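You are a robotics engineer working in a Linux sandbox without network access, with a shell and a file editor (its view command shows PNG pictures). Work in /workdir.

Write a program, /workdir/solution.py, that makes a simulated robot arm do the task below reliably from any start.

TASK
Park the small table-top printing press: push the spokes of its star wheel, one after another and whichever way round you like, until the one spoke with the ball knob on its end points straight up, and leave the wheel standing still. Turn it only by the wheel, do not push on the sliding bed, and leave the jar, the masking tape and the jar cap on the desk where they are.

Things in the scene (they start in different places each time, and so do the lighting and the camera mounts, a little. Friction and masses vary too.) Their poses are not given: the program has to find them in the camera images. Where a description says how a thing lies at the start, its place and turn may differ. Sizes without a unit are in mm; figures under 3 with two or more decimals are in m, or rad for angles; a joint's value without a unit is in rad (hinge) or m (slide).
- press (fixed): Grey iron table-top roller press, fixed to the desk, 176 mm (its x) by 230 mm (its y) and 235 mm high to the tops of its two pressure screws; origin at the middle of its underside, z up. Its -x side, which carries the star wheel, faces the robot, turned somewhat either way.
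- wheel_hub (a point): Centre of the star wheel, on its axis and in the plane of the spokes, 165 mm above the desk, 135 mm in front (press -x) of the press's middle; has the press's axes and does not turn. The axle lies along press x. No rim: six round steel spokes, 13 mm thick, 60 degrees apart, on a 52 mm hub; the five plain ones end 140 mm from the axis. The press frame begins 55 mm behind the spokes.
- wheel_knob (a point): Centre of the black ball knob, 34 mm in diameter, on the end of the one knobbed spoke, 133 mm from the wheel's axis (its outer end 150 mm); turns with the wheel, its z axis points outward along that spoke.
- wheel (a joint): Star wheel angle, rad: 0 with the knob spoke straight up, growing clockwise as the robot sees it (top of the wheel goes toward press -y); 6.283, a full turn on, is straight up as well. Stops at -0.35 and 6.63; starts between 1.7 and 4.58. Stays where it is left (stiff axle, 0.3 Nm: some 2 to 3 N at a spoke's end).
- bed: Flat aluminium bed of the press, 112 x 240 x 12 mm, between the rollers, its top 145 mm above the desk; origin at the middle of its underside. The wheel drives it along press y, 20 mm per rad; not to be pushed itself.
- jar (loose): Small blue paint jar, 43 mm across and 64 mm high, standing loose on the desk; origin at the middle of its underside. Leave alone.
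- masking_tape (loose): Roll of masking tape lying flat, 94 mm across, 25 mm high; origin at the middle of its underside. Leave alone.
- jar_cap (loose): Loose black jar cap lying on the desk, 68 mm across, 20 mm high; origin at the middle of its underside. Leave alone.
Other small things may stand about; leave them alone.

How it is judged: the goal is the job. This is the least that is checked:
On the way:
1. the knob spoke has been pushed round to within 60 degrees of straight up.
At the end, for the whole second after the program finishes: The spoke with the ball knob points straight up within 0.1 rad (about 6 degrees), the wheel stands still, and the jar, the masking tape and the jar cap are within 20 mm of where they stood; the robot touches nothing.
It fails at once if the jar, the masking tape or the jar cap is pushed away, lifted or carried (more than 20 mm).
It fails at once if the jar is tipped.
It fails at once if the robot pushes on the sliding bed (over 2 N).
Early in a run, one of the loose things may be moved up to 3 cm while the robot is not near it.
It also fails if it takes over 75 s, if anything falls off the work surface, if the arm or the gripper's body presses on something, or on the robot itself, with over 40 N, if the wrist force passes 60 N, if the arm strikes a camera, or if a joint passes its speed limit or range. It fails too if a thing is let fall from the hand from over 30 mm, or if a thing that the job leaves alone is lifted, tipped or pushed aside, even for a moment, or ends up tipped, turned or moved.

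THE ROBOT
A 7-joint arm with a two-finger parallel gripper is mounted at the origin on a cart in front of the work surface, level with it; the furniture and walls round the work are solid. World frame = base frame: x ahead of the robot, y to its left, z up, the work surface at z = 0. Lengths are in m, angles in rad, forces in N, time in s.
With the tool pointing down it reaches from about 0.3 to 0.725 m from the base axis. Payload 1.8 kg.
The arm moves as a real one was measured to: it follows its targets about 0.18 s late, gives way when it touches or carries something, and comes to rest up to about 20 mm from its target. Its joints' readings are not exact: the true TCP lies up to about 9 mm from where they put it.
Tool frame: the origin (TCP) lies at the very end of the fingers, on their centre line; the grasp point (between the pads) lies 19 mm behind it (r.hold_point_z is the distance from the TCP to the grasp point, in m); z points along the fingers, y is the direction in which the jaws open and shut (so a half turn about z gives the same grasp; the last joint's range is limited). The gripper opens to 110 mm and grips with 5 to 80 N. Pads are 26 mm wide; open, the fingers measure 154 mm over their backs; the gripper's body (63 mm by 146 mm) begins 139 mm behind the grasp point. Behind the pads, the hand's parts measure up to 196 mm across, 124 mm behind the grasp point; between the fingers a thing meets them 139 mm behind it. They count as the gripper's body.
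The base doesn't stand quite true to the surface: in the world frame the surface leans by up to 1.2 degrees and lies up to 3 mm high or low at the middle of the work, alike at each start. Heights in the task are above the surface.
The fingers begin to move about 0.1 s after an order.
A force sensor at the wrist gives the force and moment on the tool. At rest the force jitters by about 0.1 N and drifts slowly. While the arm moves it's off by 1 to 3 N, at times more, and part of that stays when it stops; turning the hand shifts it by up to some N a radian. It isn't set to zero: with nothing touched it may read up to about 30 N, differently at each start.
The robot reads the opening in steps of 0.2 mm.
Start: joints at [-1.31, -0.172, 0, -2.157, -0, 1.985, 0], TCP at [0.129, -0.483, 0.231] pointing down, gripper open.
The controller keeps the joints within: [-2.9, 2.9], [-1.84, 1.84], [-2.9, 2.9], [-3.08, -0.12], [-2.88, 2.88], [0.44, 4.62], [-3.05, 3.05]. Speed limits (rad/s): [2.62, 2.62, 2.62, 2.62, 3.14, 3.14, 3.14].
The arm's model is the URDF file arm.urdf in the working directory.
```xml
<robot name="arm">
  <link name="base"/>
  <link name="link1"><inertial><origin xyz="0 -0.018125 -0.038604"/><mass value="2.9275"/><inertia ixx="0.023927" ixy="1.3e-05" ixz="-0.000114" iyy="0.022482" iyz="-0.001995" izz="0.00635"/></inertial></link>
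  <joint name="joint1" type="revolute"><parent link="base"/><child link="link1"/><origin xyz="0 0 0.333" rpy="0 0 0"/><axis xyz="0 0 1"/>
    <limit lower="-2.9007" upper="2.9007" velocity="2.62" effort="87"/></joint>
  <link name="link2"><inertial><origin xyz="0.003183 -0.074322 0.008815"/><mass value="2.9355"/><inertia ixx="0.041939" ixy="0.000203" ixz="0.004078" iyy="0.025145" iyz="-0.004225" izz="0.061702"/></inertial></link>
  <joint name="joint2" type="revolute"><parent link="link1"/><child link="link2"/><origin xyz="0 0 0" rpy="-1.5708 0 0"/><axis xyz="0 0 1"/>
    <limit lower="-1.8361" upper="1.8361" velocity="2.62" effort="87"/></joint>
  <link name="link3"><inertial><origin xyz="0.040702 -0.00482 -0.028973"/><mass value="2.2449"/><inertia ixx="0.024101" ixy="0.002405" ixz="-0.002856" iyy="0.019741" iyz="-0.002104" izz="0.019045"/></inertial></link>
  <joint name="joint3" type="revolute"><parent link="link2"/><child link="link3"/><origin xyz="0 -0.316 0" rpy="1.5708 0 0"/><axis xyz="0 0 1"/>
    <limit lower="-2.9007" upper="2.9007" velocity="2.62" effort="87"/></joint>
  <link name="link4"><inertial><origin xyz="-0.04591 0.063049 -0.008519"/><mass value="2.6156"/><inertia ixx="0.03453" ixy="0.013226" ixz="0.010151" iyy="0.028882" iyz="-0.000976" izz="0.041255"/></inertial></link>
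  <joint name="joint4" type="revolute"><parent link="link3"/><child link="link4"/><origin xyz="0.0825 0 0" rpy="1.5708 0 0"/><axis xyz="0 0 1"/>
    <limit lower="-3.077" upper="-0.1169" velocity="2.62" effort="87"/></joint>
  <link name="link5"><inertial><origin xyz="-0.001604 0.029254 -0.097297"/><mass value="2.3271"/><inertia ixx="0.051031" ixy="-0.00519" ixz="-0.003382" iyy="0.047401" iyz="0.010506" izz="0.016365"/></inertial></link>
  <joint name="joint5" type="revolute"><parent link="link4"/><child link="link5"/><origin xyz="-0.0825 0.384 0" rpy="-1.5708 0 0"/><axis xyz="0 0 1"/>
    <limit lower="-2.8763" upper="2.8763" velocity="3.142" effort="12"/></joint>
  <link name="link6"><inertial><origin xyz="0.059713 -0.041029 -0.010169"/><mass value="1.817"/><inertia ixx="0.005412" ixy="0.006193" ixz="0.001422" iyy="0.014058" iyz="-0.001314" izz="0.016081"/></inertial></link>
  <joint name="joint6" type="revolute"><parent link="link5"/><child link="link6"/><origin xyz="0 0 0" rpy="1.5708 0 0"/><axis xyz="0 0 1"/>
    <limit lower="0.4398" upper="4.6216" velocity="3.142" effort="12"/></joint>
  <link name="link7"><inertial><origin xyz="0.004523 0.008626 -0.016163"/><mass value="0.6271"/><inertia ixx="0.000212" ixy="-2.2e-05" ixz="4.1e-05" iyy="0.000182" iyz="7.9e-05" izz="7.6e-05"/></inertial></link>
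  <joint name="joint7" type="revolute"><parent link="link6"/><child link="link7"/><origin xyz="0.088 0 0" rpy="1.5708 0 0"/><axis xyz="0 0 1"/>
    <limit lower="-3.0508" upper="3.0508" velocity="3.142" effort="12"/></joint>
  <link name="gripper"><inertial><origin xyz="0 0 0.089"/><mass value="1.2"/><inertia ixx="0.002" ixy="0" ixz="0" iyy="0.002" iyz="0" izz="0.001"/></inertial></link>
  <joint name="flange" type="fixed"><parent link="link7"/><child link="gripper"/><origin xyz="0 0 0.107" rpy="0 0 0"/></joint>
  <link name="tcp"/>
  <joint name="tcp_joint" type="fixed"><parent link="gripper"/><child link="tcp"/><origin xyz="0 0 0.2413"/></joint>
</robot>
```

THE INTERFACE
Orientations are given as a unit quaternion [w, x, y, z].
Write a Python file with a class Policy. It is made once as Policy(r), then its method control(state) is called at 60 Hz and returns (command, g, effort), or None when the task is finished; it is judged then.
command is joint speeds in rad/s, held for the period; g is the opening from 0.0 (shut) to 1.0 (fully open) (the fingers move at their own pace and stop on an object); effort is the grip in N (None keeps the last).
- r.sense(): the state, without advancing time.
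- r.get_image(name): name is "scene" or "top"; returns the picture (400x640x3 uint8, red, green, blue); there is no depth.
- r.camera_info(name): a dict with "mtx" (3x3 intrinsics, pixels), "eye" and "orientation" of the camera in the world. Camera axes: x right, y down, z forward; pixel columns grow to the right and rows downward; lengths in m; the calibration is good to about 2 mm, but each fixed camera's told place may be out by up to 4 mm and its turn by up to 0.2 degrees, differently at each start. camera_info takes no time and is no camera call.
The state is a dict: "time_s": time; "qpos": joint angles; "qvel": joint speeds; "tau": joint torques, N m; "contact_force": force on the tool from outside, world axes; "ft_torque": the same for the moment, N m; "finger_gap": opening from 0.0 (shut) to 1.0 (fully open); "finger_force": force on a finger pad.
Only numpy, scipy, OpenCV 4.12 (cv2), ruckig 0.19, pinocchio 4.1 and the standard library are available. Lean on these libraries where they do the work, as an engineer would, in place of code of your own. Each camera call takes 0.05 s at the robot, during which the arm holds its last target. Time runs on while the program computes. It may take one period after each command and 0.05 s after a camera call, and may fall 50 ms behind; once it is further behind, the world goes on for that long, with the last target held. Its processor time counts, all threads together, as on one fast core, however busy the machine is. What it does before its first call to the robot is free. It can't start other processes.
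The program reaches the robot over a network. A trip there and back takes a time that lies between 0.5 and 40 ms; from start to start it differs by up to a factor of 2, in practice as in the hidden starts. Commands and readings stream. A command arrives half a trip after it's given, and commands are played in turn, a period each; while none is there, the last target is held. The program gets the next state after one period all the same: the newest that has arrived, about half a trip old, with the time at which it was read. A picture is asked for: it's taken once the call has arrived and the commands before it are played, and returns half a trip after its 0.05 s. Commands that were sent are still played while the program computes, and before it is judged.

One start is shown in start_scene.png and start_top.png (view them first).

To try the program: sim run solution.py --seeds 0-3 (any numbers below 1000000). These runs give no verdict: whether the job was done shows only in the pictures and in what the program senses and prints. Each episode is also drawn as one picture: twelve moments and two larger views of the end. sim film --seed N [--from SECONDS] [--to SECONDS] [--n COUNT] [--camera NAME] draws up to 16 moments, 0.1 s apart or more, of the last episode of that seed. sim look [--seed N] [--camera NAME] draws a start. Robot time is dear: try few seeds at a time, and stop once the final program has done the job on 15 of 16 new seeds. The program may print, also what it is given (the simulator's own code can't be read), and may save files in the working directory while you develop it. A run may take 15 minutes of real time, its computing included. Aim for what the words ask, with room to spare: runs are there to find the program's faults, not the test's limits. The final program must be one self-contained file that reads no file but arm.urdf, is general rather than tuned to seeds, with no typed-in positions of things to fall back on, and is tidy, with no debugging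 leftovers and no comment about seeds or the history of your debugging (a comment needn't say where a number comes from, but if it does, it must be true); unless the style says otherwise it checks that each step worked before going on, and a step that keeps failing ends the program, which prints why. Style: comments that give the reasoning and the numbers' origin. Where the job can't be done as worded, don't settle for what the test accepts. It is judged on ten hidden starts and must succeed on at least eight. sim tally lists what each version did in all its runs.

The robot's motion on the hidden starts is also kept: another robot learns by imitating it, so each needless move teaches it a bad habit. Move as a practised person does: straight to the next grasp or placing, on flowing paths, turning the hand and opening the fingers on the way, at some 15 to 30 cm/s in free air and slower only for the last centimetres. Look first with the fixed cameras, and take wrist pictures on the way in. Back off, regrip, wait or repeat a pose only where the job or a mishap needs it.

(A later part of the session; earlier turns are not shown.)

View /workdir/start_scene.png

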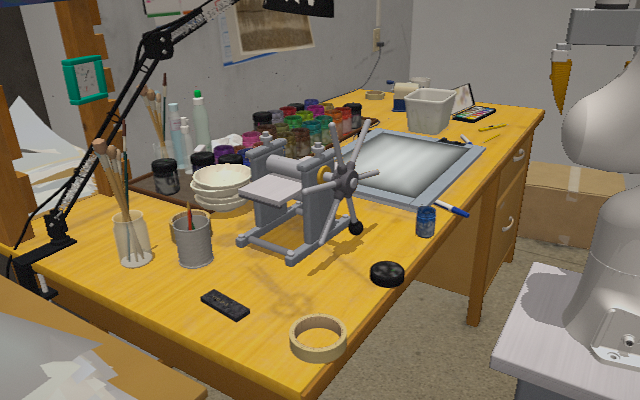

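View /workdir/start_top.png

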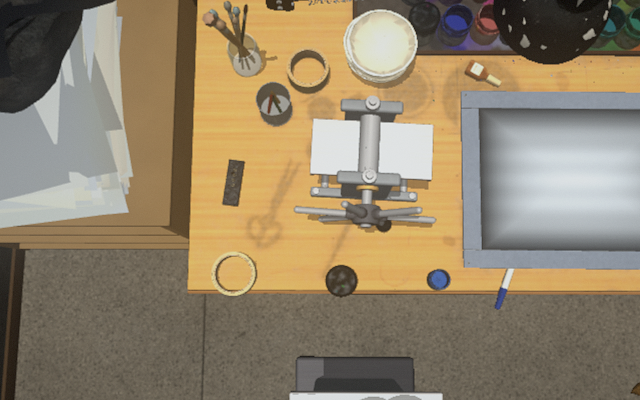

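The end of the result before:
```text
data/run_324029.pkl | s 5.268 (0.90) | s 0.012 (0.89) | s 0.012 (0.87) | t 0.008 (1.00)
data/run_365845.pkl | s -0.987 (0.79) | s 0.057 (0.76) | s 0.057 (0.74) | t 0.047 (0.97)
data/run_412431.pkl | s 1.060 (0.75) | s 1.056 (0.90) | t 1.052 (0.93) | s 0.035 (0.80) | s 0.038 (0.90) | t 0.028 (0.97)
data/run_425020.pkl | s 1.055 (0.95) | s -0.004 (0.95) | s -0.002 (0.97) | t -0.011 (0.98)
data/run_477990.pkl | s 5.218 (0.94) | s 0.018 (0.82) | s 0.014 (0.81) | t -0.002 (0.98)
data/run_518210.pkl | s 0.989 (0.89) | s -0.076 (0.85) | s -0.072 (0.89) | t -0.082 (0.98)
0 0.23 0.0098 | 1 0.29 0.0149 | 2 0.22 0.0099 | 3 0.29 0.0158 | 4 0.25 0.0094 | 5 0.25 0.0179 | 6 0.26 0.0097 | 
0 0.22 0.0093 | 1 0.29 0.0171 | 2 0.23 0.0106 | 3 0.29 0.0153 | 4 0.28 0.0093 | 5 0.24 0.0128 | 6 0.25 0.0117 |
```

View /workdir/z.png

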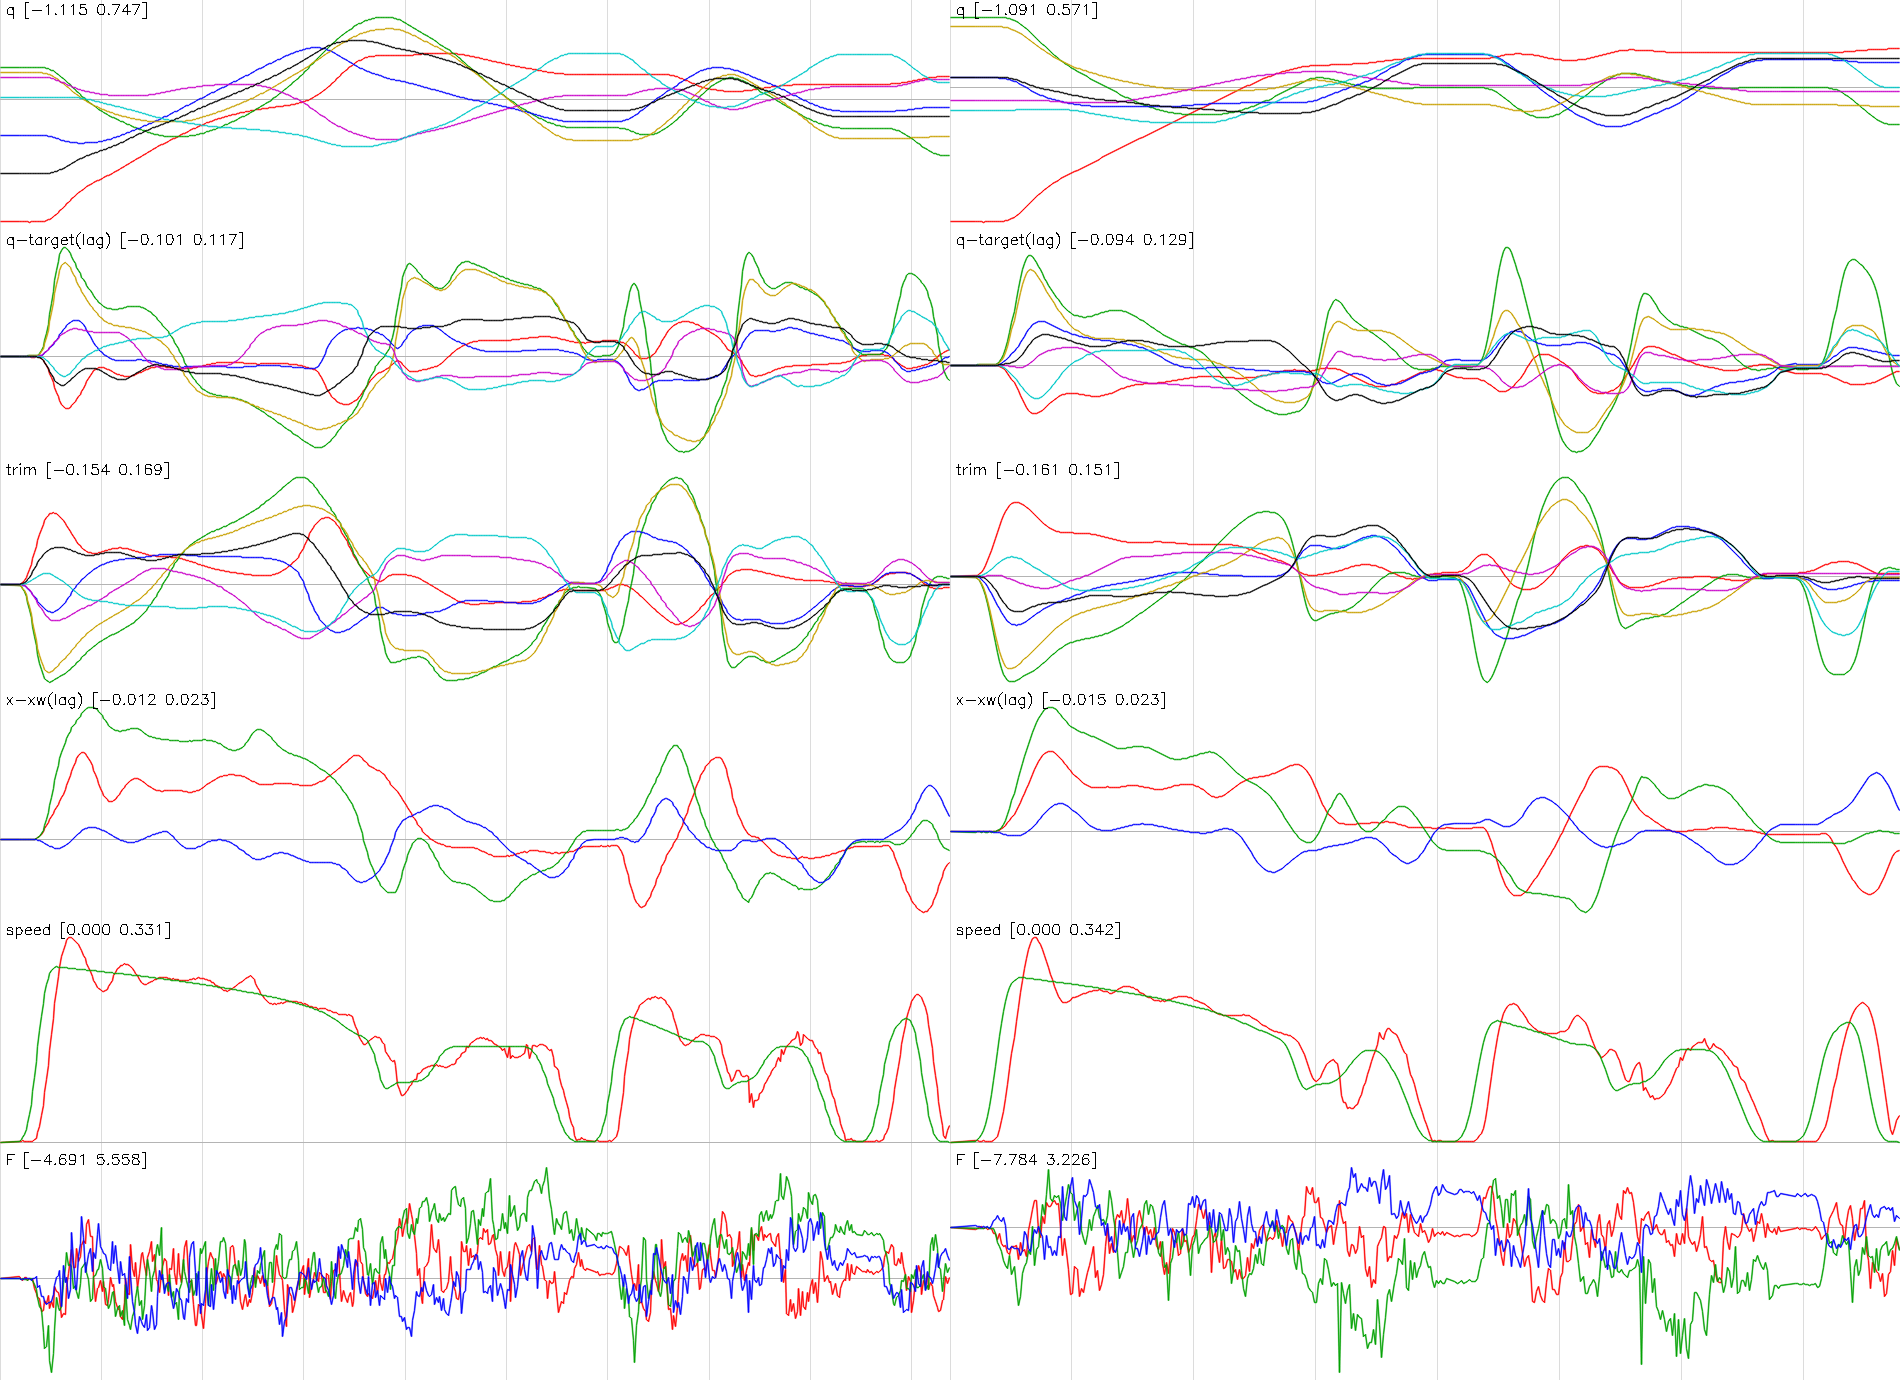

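```bash
cd /workdir; sed -i 's/\*\[path\[-1\]\] \* 4\]/path[-1], path[-1]]/' solution.py; grep -n "path\[-1\]" solution.py
cat > stress.py <<'E'
from tr import *
import glob
g=np.random.default_rng(0);bad=0;W=[];sup=[]
for f in sorted(glob.glob('data/s_*.pkl')):
    d=pickle.load(open(f,'rb'))
    def fit(fn,sh=0):
        V=[]
        for n in S.CAMERAS:
            ci=dict(d[n][1]);ci['eye']=ci['eye']+sh*S.unit(g.normal(size=3));V.append(S.View(R((n,fn(d[n][0]),ci)),n))
        return S.Press(*V)
    P0=fit(lambda a:a)
    for k in range(10):
        gain=g.uniform(.55,1.3)*g.uniform(.9,1.1,3);off=g.uniform(0,15)
        P=fit(lambda a:np.clip(a*gain+off+g.normal(0,3,a.shape),0,255).astype(np.uint8),.004)
        e=(np.linalg.norm(P.to_world(S.HUB)-P0.to_world(S.HUB)),abs(P.angle-P0.angle));W.append(e);sup.append(P.support)
        if e[0]>.007 or e[1]>.02:print(f,gain.round(2),off,e,P.support)
print(np.max(W,0),min(sup))
E
OMP_NUM_THREADS=1 python3 stress.py
cat > fault.py <<'E'
_Q = Policy
class Policy(_Q):
    n = 0
    def stroke(s, way, start, end, depth, resting, spoke):
        s.n += 1
        if s.n == 1: depth -= 0.04
        if s.n == 3: end += 0.13
        print('stroke', s.n, way, spoke, round(start, 2), round(end, 2), round(depth, 3), resting)
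        return _Q.stroke(s, way, start, end, depth, resting, spoke)
E
cat solution.py logger.py fault.py > devf.py; sim run devf.py --seeds 6-7
```

```text
583:        for pose in [*path, path[-1], path[-1]]:
[0.00406622 0.0027179 ] 0.7734375
seed 6: ran (15.24 s, 0.16 s of it while the program computed)
  peaks (forces smoothed over 0.04 s; joint_speed as a share of its limit): {'wrist_N': 4.72, 'joint_speed': 0.43}
  printed:
    stroke 1 1 2 0.35 0.95 -0.034 None
    press [0.59, 0.036, -0.068, 4.541] 0.9
    t 4.08 left 1.742 sup 0.90 off mm [-1.6 -4.2 -2.1]
    The spoke did not go with the fingers.
    t 5.02 left 1.742 sup 0.90 off mm [-2.3 -2.7  3.8]
    stroke 2 1 2 0.35 0.95 0.014 None
    t 7.29 left 1.043 sup 0.93 off mm [1.4 2.  2.1]
    stroke 3 1 1 0.0 1.07 0.014 (1, 2)
    t 10.14 left -0.119 sup 0.94 off mm [1.6 1.6 3.7]
    stroke 4 -1 1 0.93 0.9 0.014 (1, 1)
    t 12.25 left -0.068 sup 0.91 off mm [-0.1 -2.5  1.7]
    stroke 5 -1 1 0.98 0.97 0.014 (-1, 1)
    t 12.90 left -0.011 sup 0.88 off mm [-0.6 -2.4  2.8]
    t 13.84 left -0.009 sup 0.90 off mm [-1.9 -1.3  5.5]
    Parked: the knob is -0.009 rad from straight up.
    data/run_534565.pkl
seed 7: ran (16.77 s, 0.2 s of it while the program computed)
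  peaks (forces smoothed over 0.04 s; joint_speed as a share of its limit): {'wrist_N': 4.75, 'joint_speed': 0.49}
  printed:
    stroke 1 -1 2 -0.47 0.95 -0.034 None
    press [0.605, 0.098, 0.263, 2.564] 0.93
    t 4.59 left -2.565 sup 0.96 off mm [-1.3 -0.9 -2.2]
    The spoke did not go with the fingers.
    t 5.53 left -2.565 sup 0.94 off mm [-2.2 -0.2  4.5]
    stroke 2 -1 2 -0.47 0.95 0.014 None
    t 8.86 left -1.022 sup 0.87 off mm [ 0.4 -2.1  1.6]
    stroke 3 -1 1 0.03 1.05 0.014 (-1, 2)
    t 11.68 left 0.128 sup 0.91 off mm [-0.7 -1.6  2.3]
    stroke 4 1 1 0.92 0.9 0.014 (-1, 1)
    t 13.78 left 0.068 sup 0.90 off mm [-0.2  3.3  2.4]
    stroke 5 1 1 0.98 0.97 0.014 (1, 1)
    t 14.43 left -0.014 sup 0.97 off mm [-1.2  2.3  2.4]
    t 15.38 left -0.014 sup 0.94 off mm [-2.   1.6  5.5]
    Parked: the knob is -0.014 rad from straight up.
    data/run_232177.pkl
seed 6 drawn, picture: /workdir/pics/film_24_6.png
seed 7 drawn, picture: /workdir/pics/film_24_7.png
2 run
```

```bash
cd /workdir; python3 - <<'E'
s=open('solution.py').read()
s=s.replace("which together exceed the 0.1","which together can exceed the 0.1")
s=s.replace("MIN_SUPPORT = 0.55  # true fits score 0.75 or more","MIN_SUPPORT = 0.62  # true fits score about 0.8 or more")
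s=s.replace("rad/s, 70 % of","rad/s, about 70 % of")
s=s.replace('"""Follow a path until the arm has caught up with its end. Returns False if it was blocked."""','"""Follow a path, and two periods more for the arm to stop. Returns False if it was blocked."""')
s=s.replace('''    def park(self):
''','''    def park(self):
        """Stroke and look until the knob is upright and the hand is clear."""
''')
s=s.replace('''            resting = None
            yield from self.withdraw(way)
''','''            # Done, or something went wrong: either way, get clear and see how the wheel stands.
            resting = None
            yield from self.withdraw(way)
''')
s=s.replace('''        touch, brake = min''','''        # Meet the spoke gently, push at speed, and brake over the last 20 mm so that the wheel doesn't coast.
        touch, brake = min''')
s=s.replace('''    def phase(self, way):
''','''    def phase(self, way):
        """The phase of the planned TCP."""
''')
open('solution.py','w').write(s)
E
sed -n '/^# -* the arm/,$p' solution.py; awk 'length>120' solution.py
sed 's/contact_force=np.zeros(3)/contact_force=np.array([0,25.*(len(L) in BL),0])/' off.py | sed '/^if __name__/,$d' > offb.py; cat >> offb.py <<'E'
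for a in(100,200,300):
    BL=range(a,a+10);r=episode((.46,.05),.1,2.2);print(r)
E
python3 offb.py
```

```text
# ---------------------------------------------------------------- the arm
DT = 1 / 60


class Arm:
    """Kinematics, and a follower that keeps the soft, sticky arm on its path."""

    POSTURE = np.array([0, -0.6, 0, -2.6, 0, 2.3, 0])  # elbow up, hand tilted forward
    LOW = np.array([-2.9, -1.84, -2.9, -3.08, -2.88, 0.44, -3.05]) + 0.03
    HIGH = np.array([2.9, 1.84, 2.9, -0.12, 2.88, 4.62, 3.05]) - 0.03
    MAX_SPEED = 1.8  # rad/s, about 70 % of the lowest limit
    # Springs and dampers at the joints and at the flange, dry friction and a delay: with these numbers
    # a model of the arm reproduced its logged motion to about 3 mm.
    JOINT_K, JOINT_D = np.diag([40, 30, 50, 25, 35, 25, 10]), np.diag([4, 6, 5, 5, 3, 2, 1])
    FLANGE_K, FLANGE_D = np.repeat([450, 17], 3), np.repeat([45, 2.4], 3)
    FRICTION = np.array([0.7, 1.0, 1.1, 0.8, 0.8, 0.6, 0.3])
    DELAY = 0.085
    # The target's lead is smoothed over 3 periods, which keeps the commands gentle and adds to the delay.
    SMOOTH = 3
    # Feedback for what the model misses, low enough not to overshoot at this delay.
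    GAIN, TRIM_GAIN, MAX_TRIM = 0.7, 0.5, 0.03

    def __init__(self):
        self.model = pin.buildModelFromUrdf("arm.urdf")
        self.data = self.model.createData()
        self.tcp, self.flange = self.model.getFrameId("tcp"), self.model.getFrameId("gripper")
        self.target = None

    def restart(self, q):
        """Plan on from the joint angles `q`, at rest."""
        self.wanted = np.array(q)
        if self.target is None:
            self.target = self.wanted
        self.lead = self.target - self.wanted
        self.speed, self.trim = np.zeros(7), np.zeros(7)
        late = round(self.DELAY / DT) + self.SMOOTH - 1
        self.history = deque([self.wanted] * late, maxlen=late)

    def pose(self, q):
        pin.framesForwardKinematics(self.model, self.data, q)
        return self.data.oMf[self.tcp].copy()

    def jacobian(self, q, frame):
        return pin.computeFrameJacobian(self.model, self.data, q, frame, pin.LOCAL_WORLD_ALIGNED)

    @staticmethod
    def reaches(position, rotation):
        """Whether the elbow is well off its limit and well short of straight at this tool pose.

        That depends on how far the last joint (0.348 behind the TCP in the URDF) is from the shoulder."""
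        return 0.31 < np.linalg.norm(position - 0.348 * rotation[:, 2] - [0, 0, 0.333]) < 0.72

    def rods(self, q):
        """Generous world-frame rods round the fingers, the gripper's body, the wrist and the forearm."""
        tool = self.pose(q)
        elbow, wrist = (self.data.oMi[j].translation.copy() for j in (4, 6))
        hand = [((0, 0, -0.015), (0, 0, -0.06), 0.018), ((0, 0, -0.07), (0, 0, -0.15), 0.028),
                ((0, -0.045, -0.19), (0, 0.045, -0.19), 0.055), ((0, 0, -0.22), (0, 0, -0.38), 0.06)]
        return [(tool.act(np.array(a)), tool.act(np.array(b)), radius) for a, b, radius in hand] + [(wrist, elbow, 0.08)]

    def follow(self, measured, position, rotation):
        """The joint speeds for the next period of a path that now passes through the given tool pose."""
        q = self.wanted
        tool, J = self.pose(q), self.jacobian(q, self.tcp)
        inverse = np.linalg.pinv(J)
        step = inverse @ np.r_[position - tool.translation, pin.log3(rotation @ tool.rotation.T)]
        # The elbow drifts toward its posture only while the hand moves.
        step += np.linalg.norm(step) * (np.eye(7) - inverse @ J) @ (self.POSTURE - q)
        self.wanted = np.clip(q + step, self.LOW, self.HIGH)
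        speed = (self.wanted - q) / DT

        # The target leads by the stretch of the springs that this motion needs.
        J = self.jacobian(q, self.flange)
        torque = ((self.JOINT_D + J.T * self.FLANGE_D @ J) @ speed + self.FRICTION * np.tanh(speed / 0.12)
                  + pin.crba(self.model, self.data, q) @ (speed - self.speed) / DT)
        self.speed = speed
        error = self.history[0] - measured
        self.history.append(self.wanted)
        self.trim = np.clip(self.trim + self.TRIM_GAIN * DT * error, -self.MAX_TRIM, self.MAX_TRIM)
        lead = np.linalg.solve(self.JOINT_K + J.T * self.FLANGE_K @ J, torque) + self.GAIN * error + self.trim
        self.lead += (lead - self.lead) / self.SMOOTH

        command = (np.clip(self.wanted + self.lead, self.LOW, self.HIGH) - self.target) / DT
        command /= max(1, np.abs(command).max() / self.MAX_SPEED)
        self.target = self.target + command * DT
        return command


# ---------------------------------------------------------------- paths
# A hand pose is (x, y, z, yaw, tilt, lean) in the press's frame; all angles zero is pointing down with the
# jaws along y, so that a finger's flat back faces the spoke. `way` is +1 for turning clockwise and -1 for
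# the other way, and a `phase` is an angle past the top of the wheel, counted that way.
DOWN = np.diag([1.0, -1.0, -1.0])
OUT, UP = -np.eye(6)[0], np.eye(6)[2]
# Tilted forward, the fingers cross the plane of the spokes and keep the gripper's body before it.
# Much more would fold the elbow to its limit where the press stands close.
TILT = np.radians(22)
TIP_RADIUS = 0.108  # 32 mm inside a spoke's end
TIP_DEPTH = 0.006  # behind the spokes' plane; the frame is 55 mm behind it
AIR_SPEED, RETURN_SPEED, PUSH_SPEED, TOUCH_SPEED, END_SPEED = 0.29, 0.22, 0.16, 0.10, 0.06


def hand_rotation(pose):
    return Rotation.from_euler("ZXY", [pose[3], pose[5], -pose[4]]).as_matrix() @ DOWN


def on_wheel(way, phase, depth, radius=TIP_RADIUS):
    """Hand pose at `phase`. Early in a stroke the hand leans back, so that a rising spoke doesn't wedge
    against the finger, and tilts less, to spare the elbow."""
    to_go = PITCH - phase
    return np.r_[HUB + radius * radial(way * phase) + [depth, 0, 0], 0, TILT - 0.09 * to_go, -way * 0.25 * to_go]


def entry_phase(start):
    """Some 20 mm behind the spoke at phase `start`; further for a rising one, which leans toward the hand."""
    return start - 0.30 - 0.15 * max(0, -start)


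def entry_poses(way, start, depth):
    """The poses before the wheel and in it by which the fingers get behind the spoke at phase `start`."""
    entry = entry_phase(start)
    return on_wheel(way, entry - 0.1, -0.085, 0.125), on_wheel(way, entry, depth)


def arc(way, start, end, depth):
    return np.array([on_wheel(way, phase, depth) for phase in np.linspace(start, end, 30)])


def bezier(*poses):
    return BPoly(np.array(poses)[:, None, :], [0, 1])(np.linspace(0, 1, 60))


def timed(*legs):
    """A pose per period along legs of (poses, first speed, last speed), with corners and ends smoothed."""
    poses = np.concatenate([leg[0] for leg in legs])
    speed = np.concatenate([np.linspace(first, last, len(p)) for p, first, last in legs])
    length = np.linalg.norm(np.diff(poses, axis=0) * [1, 1, 1, 0.1, 0.1, 0.1], axis=1)  # 1 rad counts as 0.1 m
    t = np.r_[0, np.cumsum(length / speed[1:] + 1e-9)]
    ticks = np.arange(-11, t[-1] / DT + 12) * DT
    path = np.stack([np.interp(ticks, t, column) for column in poses.T], 1)
    return gaussian_filter1d(path, 4.5, axis=0, mode="nearest", radius=11)


# ---------------------------------------------------------------- the job
class Failure(Exception):
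    """A step kept failing."""


class Policy:
    MIN_SUPPORT = 0.62  # true fits score about 0.8 or more
    AIM, ACCEPT = 0.05, 0.065  # rad: the fingers leave within AIM; the last look may differ a little
    LEAD = 0.10  # rad by which a spoke runs ahead of the TCP: half a spoke and a fingertip at TIP_RADIUS
    MAX_SLIP = 0.25  # rad; position errors explain up to about 0.15, more is a miss or a slip
    MAX_FORCE = 18.0  # N; a push takes 3 N and the sensor is off by a few more
    MAX_STROKES = 8  # at under 6 s each, well inside the time limit

    def __init__(self, r):
        self.r = r
        self.arm = Arm()
        self.steps = self.run()

    def control(self, state):
        self.state = state
        try:
            return next(self.steps), 0.0, 20.0
        except StopIteration:
            return None

    def run(self):
        try:
            self.press = self.find_press()
            self.force_zero = np.array(self.state["contact_force"])
            self.restart()
            yield from self.park()
            print(f"Parked: the knob is {self.turn_left():+.3f} rad from straight up.")
        except Failure as why:
            print("Stopped:", why)

    def find_press(self):
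        for _ in range(3):
            press = Press(*(View(self.r, name) for name in CAMERAS))
            if press.support >= self.MIN_SUPPORT:
                return press
        raise Failure("the press was not found in the pictures.")

    def look(self, span):
        """Measure the wheel angle; says whether the wheel was seen well."""
        self.press.track([View(self.r, name) for name in CAMERAS], span, self.arm.rods(self.state["qpos"]))
        return self.press.support >= self.MIN_SUPPORT

    def turn_left(self):
        """The turn still to be made, the short way."""
        return (np.pi - self.press.angle) % (2 * np.pi) - np.pi

    def park(self):
        """Stroke and look until the knob is upright and the hand is clear."""
        leads = {}  # measured for each way, as the position errors add to one and take from the other
        depth = TIP_DEPTH
        resting = None  # (way, spoke) that the fingers rest against
        for _ in range(self.MAX_STROKES):
            before, left = self.press.angle, self.turn_left()
            way = 1 if left > 0 else -1
            spoke = self.choose_spoke(way, abs(left))
            expected = before + left - way * (spoke - 1) * PITCH
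            # A last stroke that has no measured lead stops short: pushing on is easier than pushing back.
            end = PITCH - leads.get(way, self.LEAD if spoke > 1 else self.LEAD + 0.05)
            path = self.stroke(way, spoke * PITCH - abs(left), end, depth, resting, spoke)
            if not (yield from self.move(path)):
                print("The hand met an obstacle.")
            elif not self.look((before, expected)):
                print("The wheel was not seen well past the hand.")
            elif abs(self.press.angle - expected) > self.MAX_SLIP:
                print("The spoke did not go with the fingers.")
                depth = min(depth + 0.008, 0.022)  # tilted fingers can only miss by passing before it
            else:
                leads[way] = PITCH + way * (self.press.angle - expected) - end
                resting = way, spoke
                if abs(self.turn_left()) > self.AIM:
                    continue
            # Done, or something went wrong: either way, get clear and see how the wheel stands.
            resting = None
            yield from self.withdraw(way)
            if not any(self.look(span) for span in ((before, expected), STOPS, STOPS)):
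                raise Failure("the wheel can no longer be seen.")
            if abs(self.turn_left()) <= self.ACCEPT:
                return
        if resting:
            yield from self.withdraw(resting[0])
        raise Failure(f"after {self.MAX_STROKES} strokes the knob is still {self.turn_left():+.2f} rad off.")

    def choose_spoke(self, way, turn):
        """The spoke to push next, counted ahead of the knob's.

        Every stroke ends with its spoke 60 degrees past the top, so spoke 1 brings the knob upright. For a
        longer turn spoke 2 goes first, unless it is so low on the rising side that the arm would be strained."""
        if turn < PITCH + self.MAX_SLIP:
            return 1
        start = 2 * PITCH - turn
        easy = all(self.arm.reaches(*self.in_world(pose)) for pose in entry_poses(way, start, TIP_DEPTH))
        return 2 if easy or start > -self.MAX_SLIP else 3

    def stroke(self, way, start, end, depth, resting, spoke):
        """The path to behind the spoke that stands at phase `start`, and with it until the TCP is at `end`."""
        if resting == (way, spoke):
            return timed((arc(way, self.phase(way), end, depth), END_SPEED, END_SPEED))
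        before, inside = entry_poses(way, start, depth)
        if resting:
            # Off the last spoke and round the front of the next one in one loop.
            off = on_wheel(resting[0], self.phase(resting[0]) - 0.2, -0.07, 0.12)
            reach = bezier(self.pose, off, before, inside), RETURN_SPEED
        else:
            # In at the height of the wheel's top, which keeps the gripper's body above the spokes.
            high = before + (HUB[2] + 0.16 - before[2]) * UP
            reach = bezier(self.pose, high, before, inside), AIR_SPEED
        # Meet the spoke gently, push at speed, and brake over the last 20 mm so that the wheel doesn't coast.
        touch, brake = min(start, end), max(end - 0.2, min(start, end))
        cruise = min(touch + 0.15, brake)
        return timed((*reach, PUSH_SPEED),
                     (arc(way, entry_phase(start), touch, depth), TOUCH_SPEED, TOUCH_SPEED),
                     (arc(way, touch, cruise, depth), TOUCH_SPEED, PUSH_SPEED),
                     (arc(way, cruise, brake, depth), PUSH_SPEED, PUSH_SPEED),
                     (arc(way, brake, end, depth), PUSH_SPEED, END_SPEED))

    def withdraw(self, way):
        """Back off the spoke, then out along the fingers until they are clear before the wheel."""
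        back = np.r_[-radial(way * (self.phase(way) + np.pi / 2)), 0, 0, 0]
        path = bezier(self.pose, self.pose + 0.015 * back + 0.01 * OUT, self.pose + 0.015 * back + 0.06 * OUT + 0.04 * UP)
        yield from self.move(timed((path, PUSH_SPEED, RETURN_SPEED)), guarded=False)

    def in_world(self, pose):
        return self.press.to_world(pose[:3]), self.press.R @ hand_rotation(pose)

    def phase(self, way):
        """The phase of the planned TCP."""
        _, y, z = self.pose[:3] - HUB
        return way * np.arctan2(-y, z)

    def restart(self):
        """Plan on from where the arm is."""
        self.arm.restart(self.state["qpos"])
        tool = self.arm.pose(self.state["qpos"])
        yaw, lean, tilt = Rotation.from_matrix(self.press.R.T @ tool.rotation @ DOWN).as_euler("ZXY")
        self.pose = np.r_[self.press.to_press(tool.translation), yaw, -tilt, lean]

    def move(self, path, guarded=True):
        """Follow a path, and two periods more for the arm to stop. Returns False if it was blocked."""
        forces = deque(maxlen=4)
        for pose in [*path, path[-1], path[-1]]:
            forces.append(self.state["contact_force"] - self.force_zero)
            if guarded and np.linalg.norm(np.mean(forces, 0)) > self.MAX_FORCE:
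                self.restart()
                return False
            self.pose = pose
            yield self.arm.follow(self.state["qpos"], *self.in_world(pose))
        return True
        return [(tool.act(np.array(a)), tool.act(np.array(b)), radius) for a, b, radius in hand] + [(wrist, elbow, 0.08)]
        path = bezier(self.pose, self.pose + 0.015 * back + 0.01 * OUT, self.pose + 0.015 * back + 0.06 * OUT + 0.04 * UP)
The hand met an obstacle.
Parked: the knob is +0.006 rad from straight up.
{'T': np.float64(8.933333333333334), 'looks': [-2.2, -1.068, 0.006, 0.006], 'err': array([12.555, 23.457,  6.288]), 'front': np.float64(25.58968769300717), 'other': np.float64(51.90839379628659), 'body': np.float64(58.39759097689172), 'frame': np.float64(50.509069229288876), 'back': np.float64(-0.0), 'q4': np.float64(-2.7487432054231413), 'nq4': np.float64(2.157), 'cmd': np.float64(1.7999999999999998), 'perp': array([ 2.457, 10.691]), 'jerk': np.float64(137.84842587292403)}
The hand met an obstacle.
Parked: the knob is -0.004 rad from straight up.
{'T': np.float64(9.55), 'looks': [-1.802, -1.058, -0.004, -0.004], 'err': array([ 7.274, 20.093,  7.02 ]), 'front': np.float64(25.122114850058505), 'other': np.float64(52.85847806429816), 'body': np.float64(59.07441232704819), 'frame': np.float64(50.171104192489985), 'back': np.float64(-0.0), 'q4': np.float64(-2.7490760148419553), 'nq4': np.float64(2.157), 'cmd': np.float64(1.8), 'perp': array([ 2.881, 13.209]), 'jerk': np.float64(143.63018242932205)}
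The hand met an obstacle.
Parked: the knob is +0.014 rad from straight up.
{'T': np.float64(8.983333333333333), 'looks': [-1.072, -1.072, 0.014, 0.014], 'err': array([ 8.665, 23.499,  6.745]), 'front': np.float64(21.206018568948497), 'other': np.float64(51.986090040459956), 'body': np.float64(58.04684948123945), 'frame': np.float64(50.54550112141053), 'back': np.float64(-0.0), 'q4': np.float64(-2.748415695935318), 'nq4': np.float64(2.157), 'cmd': np.float64(1.8), 'perp': array([ 3.182, 12.168]), 'jerk': np.float64(150.26119215790428)}
```

```bash
cd /workdir; python3 - <<'E'
s=open('solution.py').read()
s=s.replace('''        return [(tool.act(np.array(a)), tool.act(np.array(b)), radius) for a, b, radius in hand] + [(wrist, elbow, 0.08)]''','''        hand = [(tool.act(np.array(a)), tool.act(np.array(b)), radius) for a, b, radius in hand]
        return hand + [(wrist, elbow, 0.08)]''')
s=s.replace('''Back off the spoke, then out along the fingers until they are clear before the wheel."""
        back = np.r_[-radial(way * (self.phase(way) + np.pi / 2)), 0, 0, 0]
        path = bezier(self.pose, self.pose + 0.015 * back + 0.01 * OUT, self.pose + 0.015 * back + 0.06 * OUT + 0.04 * UP)''','''Square off the spoke, so as not to drag it, then out and up until the fingers are clear of the wheel."""
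        off = self.pose - 0.015 * np.r_[radial(way * (self.phase(way) + np.pi / 2)), 0, 0, 0]
        path = bezier(self.pose, off + 0.01 * OUT, off + 0.06 * OUT + 0.04 * UP)''')
open('solution.py','w').write(s)
E
awk 'length>120' solution.py; sim run solution.py --seeds 100-105
```

```text
seed 100: ran (9.43 s, 0.08 s of it while the program computed)
  peaks (forces smoothed over 0.04 s; joint_speed as a share of its limit): {'wrist_N': 5.24, 'joint_speed': 0.37}
  printed:
    Parked: the knob is +0.018 rad from straight up.
seed 101: ran (9.68 s, 0.11 s of it while the program computed)
  peaks (forces smoothed over 0.04 s; joint_speed as a share of its limit): {'wrist_N': 4.31, 'joint_speed': 0.39}
  printed:
    Parked: the knob is +0.012 rad from straight up.
seed 102: ran (10.29 s, 0.09 s of it while the program computed)
  peaks (forces smoothed over 0.04 s; joint_speed as a share of its limit): {'wrist_N': 4.56, 'joint_speed': 0.38}
  printed:
    Parked: the knob is +0.008 rad from straight up.
seed 103: ran (9.62 s, 0.09 s of it while the program computed)
  peaks (forces smoothed over 0.04 s; joint_speed as a share of its limit): {'wrist_N': 4.47, 'joint_speed': 0.38}
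  printed:
    Parked: the knob is +0.002 rad from straight up.
seed 104: ran (9.89 s, 0.17 s of it while the program computed)
  peaks (forces smoothed over 0.04 s; joint_speed as a share of its limit): {'wrist_N': 4.41, 'joint_speed': 0.36}
  printed:
    Parked: the knob is -0.003 rad from straight up.
seed 105: ran (10.02 s, 0.09 s of it while the program computed)
  peaks (forces smoothed over 0.04 s; joint_speed as a share of its limit): {'wrist_N': 4.57, 'joint_speed': 0.34}
  printed:
    Parked: the knob is +0.004 rad from straight up.
seed 100 drawn, picture: /workdir/pics/film_30_100.png
seed 101 drawn, picture: /workdir/pics/film_30_101.png
seed 102 drawn, picture: /workdir/pics/film_30_102.png
seed 103 drawn, picture: /workdir/pics/film_30_103.png
seed 104 drawn, picture: /workdir/pics/film_30_104.png
seed 105 drawn, picture: /workdir/pics/film_30_105.png
6 run
```

```bash
cd /workdir; sim run solution.py --seeds 106-110 | grep -v drawn; sim run solution.py --seeds 111-115 | grep -v drawn; python3 - <<'E'
import cv2,glob,numpy as np
T=[];Sx=[]
for s in range(100,116):
    im=cv2.imread(glob.glob('pics/film_*_%d.png'%s)[0]);h=im.shape[0]
    a=np.hstack([im[675+110:675+350,160:480],im[675+60:675+400,600+190:600+480][:, :][0:340]][0:1]) 
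    b=cv2.resize(im[675+70:675+400,600+170:600+500],(240,240))
    t=np.hstack([a,b]);cv2.putText(t,str(s),(3,14),0,.5,(255,255,255));T.append(t)
cv2.imwrite('z.png',np.vstack([np.hstack(T[i:i+4]) for i in range(0,16,4)]))
E
sim tally
```

View /workdir/z.png

```text
seed 106: ran (9.27 s, 0.13 s of it while the program computed)
  peaks (forces smoothed over 0.04 s; joint_speed as a share of its limit): {'wrist_N': 5.29, 'joint_speed': 0.39}
  printed:
    Parked: the knob is +0.016 rad from straight up.
seed 107: ran (10.16 s, 0.17 s of it while the program computed)
  peaks (forces smoothed over 0.04 s; joint_speed as a share of its limit): {'wrist_N': 4.55, 'joint_speed': 0.38}
  printed:
    Parked: the knob is +0.008 rad from straight up.
seed 108: ran (9.49 s, 0.1 s of it while the program computed)
  peaks (forces smoothed over 0.04 s; joint_speed as a share of its limit): {'wrist_N': 4.26, 'joint_speed': 0.38}
  printed:
    Parked: the knob is +0.014 rad from straight up.
seed 109: ran (10.75 s, 0.1 s of it while the program computed)
  peaks (forces smoothed over 0.04 s; joint_speed as a share of its limit): {'wrist_N': 4.39, 'joint_speed': 0.37}
  printed:
    Parked: the knob is +0.007 rad from straight up.
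seed 110: ran (9.78 s, 0.1 s of it while the program computed)
  peaks (forces smoothed over 0.04 s; joint_speed as a share of its limit): {'wrist_N': 4.35, 'joint_speed': 0.37}
  printed:
    Parked: the knob is +0.005 rad from straight up.
5 run
seed 111: ran (9.96 s, 0.14 s of it while the program computed)
  peaks (forces smoothed over 0.04 s; joint_speed as a share of its limit): {'wrist_N': 4.79, 'joint_speed': 0.39}
  printed:
    Parked: the knob is -0.005 rad from straight up.
seed 112: ran (9.61 s, 0.1 s of it while the program computed)
  peaks (forces smoothed over 0.04 s; joint_speed as a share of its limit): {'wrist_N': 5.19, 'joint_speed': 0.39}
  printed:
    Parked: the knob is -0.006 rad from straight up.
seed 113: ran (9.97 s, 0.1 s of it while the program computed)
  peaks (forces smoothed over 0.04 s; joint_speed as a share of its limit): {'wrist_N': 4.55, 'joint_speed': 0.39}
  printed:
    Parked: the knob is +0.005 rad from straight up.
seed 114: ran (10.69 s, 0.14 s of it while the program computed)
  peaks (forces smoothed over 0.04 s; joint_speed as a share of its limit): {'wrist_N': 6.04, 'joint_speed': 0.38}
  printed:
    Parked: the knob is -0.005 rad from straight up.
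seed 115: ran (9.02 s, 0.06 s of it while the program computed)
  peaks (forces smoothed over 0.04 s; joint_speed as a share of its limit): {'wrist_N': 5.31, 'joint_speed': 0.39}
  printed:
    Parked: the knob is -0.011 rad from straight up.
5 run
version 1, probe.py: 2 runs, on seeds 0-1; peak wrist force 0 N, highest fall 0 mm, largest shift of a thing to be left alone 0 mm
version 2, probe.py: 14 runs, on seeds 2-15; peak wrist force 0 N, highest fall 0 mm, largest shift of a thing to be left alone 0 mm
version 3, dev.py: 2 runs, on seeds 0-1; peak wrist force 6 N, highest fall 0 mm, largest shift of a thing to be left alone 0 mm
version 4, dev.py: 4 runs, on seeds 2-5; peak wrist force 5 N, highest fall 0 mm, largest shift of a thing to be left alone 0 mm
version 5, devf.py: 2 runs, on seeds 6-7; peak wrist force 5 N, highest fall 0 mm, largest shift of a thing to be left alone 0 mm
version 6, solution.py as it stands: 16 runs, on seeds 100-115; peak wrist force 6 N, highest fall 0 mm, largest shift of a thing to be left alone 0 mm
```

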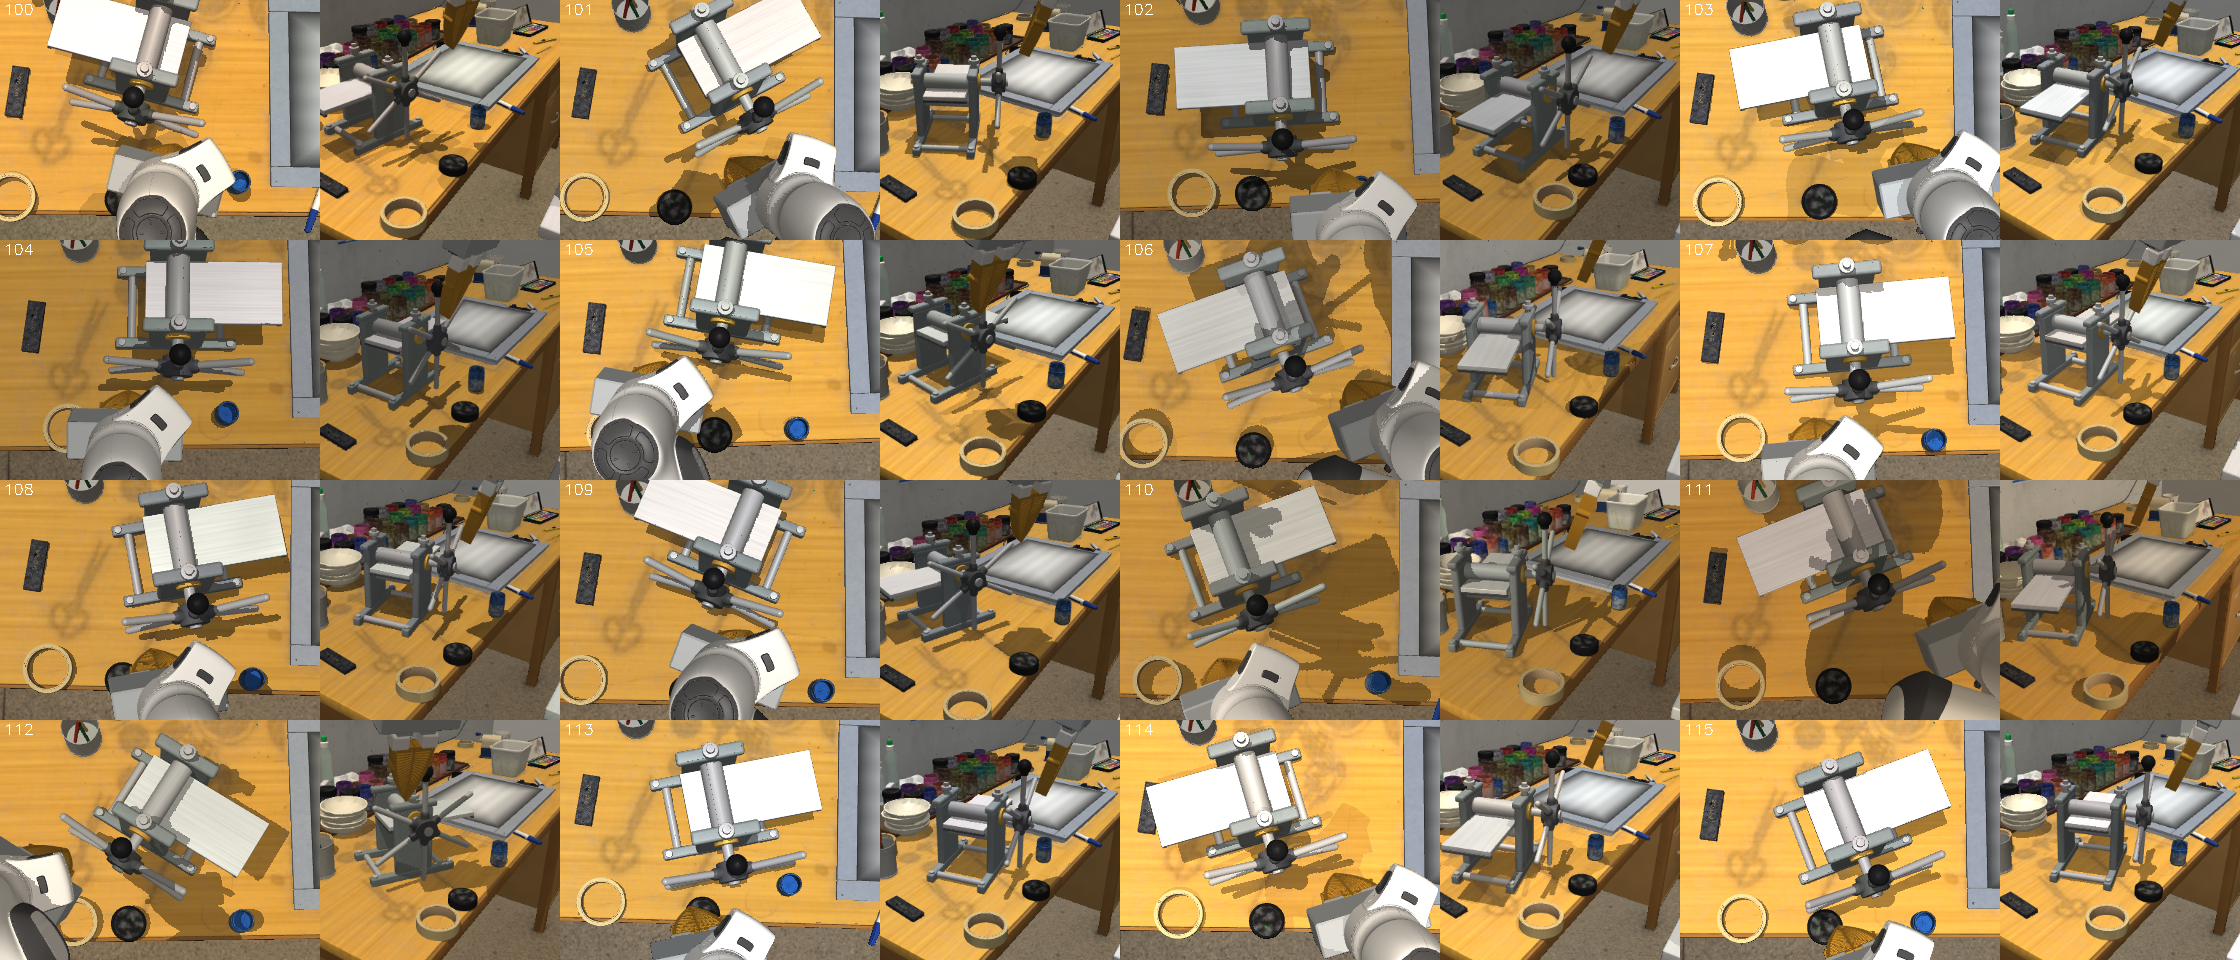

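```bash
cd /workdir; sed -i 's/pk(-.38,.53)/pk(-.6,.6)/; s/len(r\[.looks.\])>3/len(r["looks"])>4/' sweep.py; OMP_NUM_THREADS=1 python3 sweep.py; mkdir -p dev && mv *.py *.sh z.png fit?.png *_all.png data dev/ && mv dev/solution.py . && rm -rf __pycache__; ls; sim tally | tail -1
```

```text
front [ 8.386 10.202 10.751 11.22 ] [ 0.565 -0.03   0.133  3.16   2.832 -3.476  5.253]
other [19.426 29.674 30.005 38.299] [ 0.555  0.016 -0.6    3.16   4.793  2.777 -8.673]
body [43.598 48.113 51.9   52.367] [ 0.555  0.016 -0.6    3.16   4.793  2.777 -8.673]
frame [38.163 39.238 40.424 40.688] [ 0.69   0.16   0.6    3.279  3.178  6.354 -5.477]
back [ 0.  0.  0. -0.] [ 0.69  -0.03  -0.6    3.447  5.215 -3.875 -6.968]
q4 [-2.883 -2.871 -2.837 -2.834] [ 0.561  0.16  -0.6    2.366  1.156 -3.726 -1.389]
nq4 [1.013 1.029 1.059 1.103] [ 0.69   0.16  -0.6    3.16  -6.744  2.695  6.564]
[ 0  0  0 99 61] 0.021 49.82234868440471
arm.urdf
dev
pics
solution.py
start_scene.png
start_top.png
version 6, solution.py as it stands: 16 runs, on seeds 100-115; peak wrist force 6 N, highest fall 0 mm, largest shift of a thing to be left alone 0 mm
```

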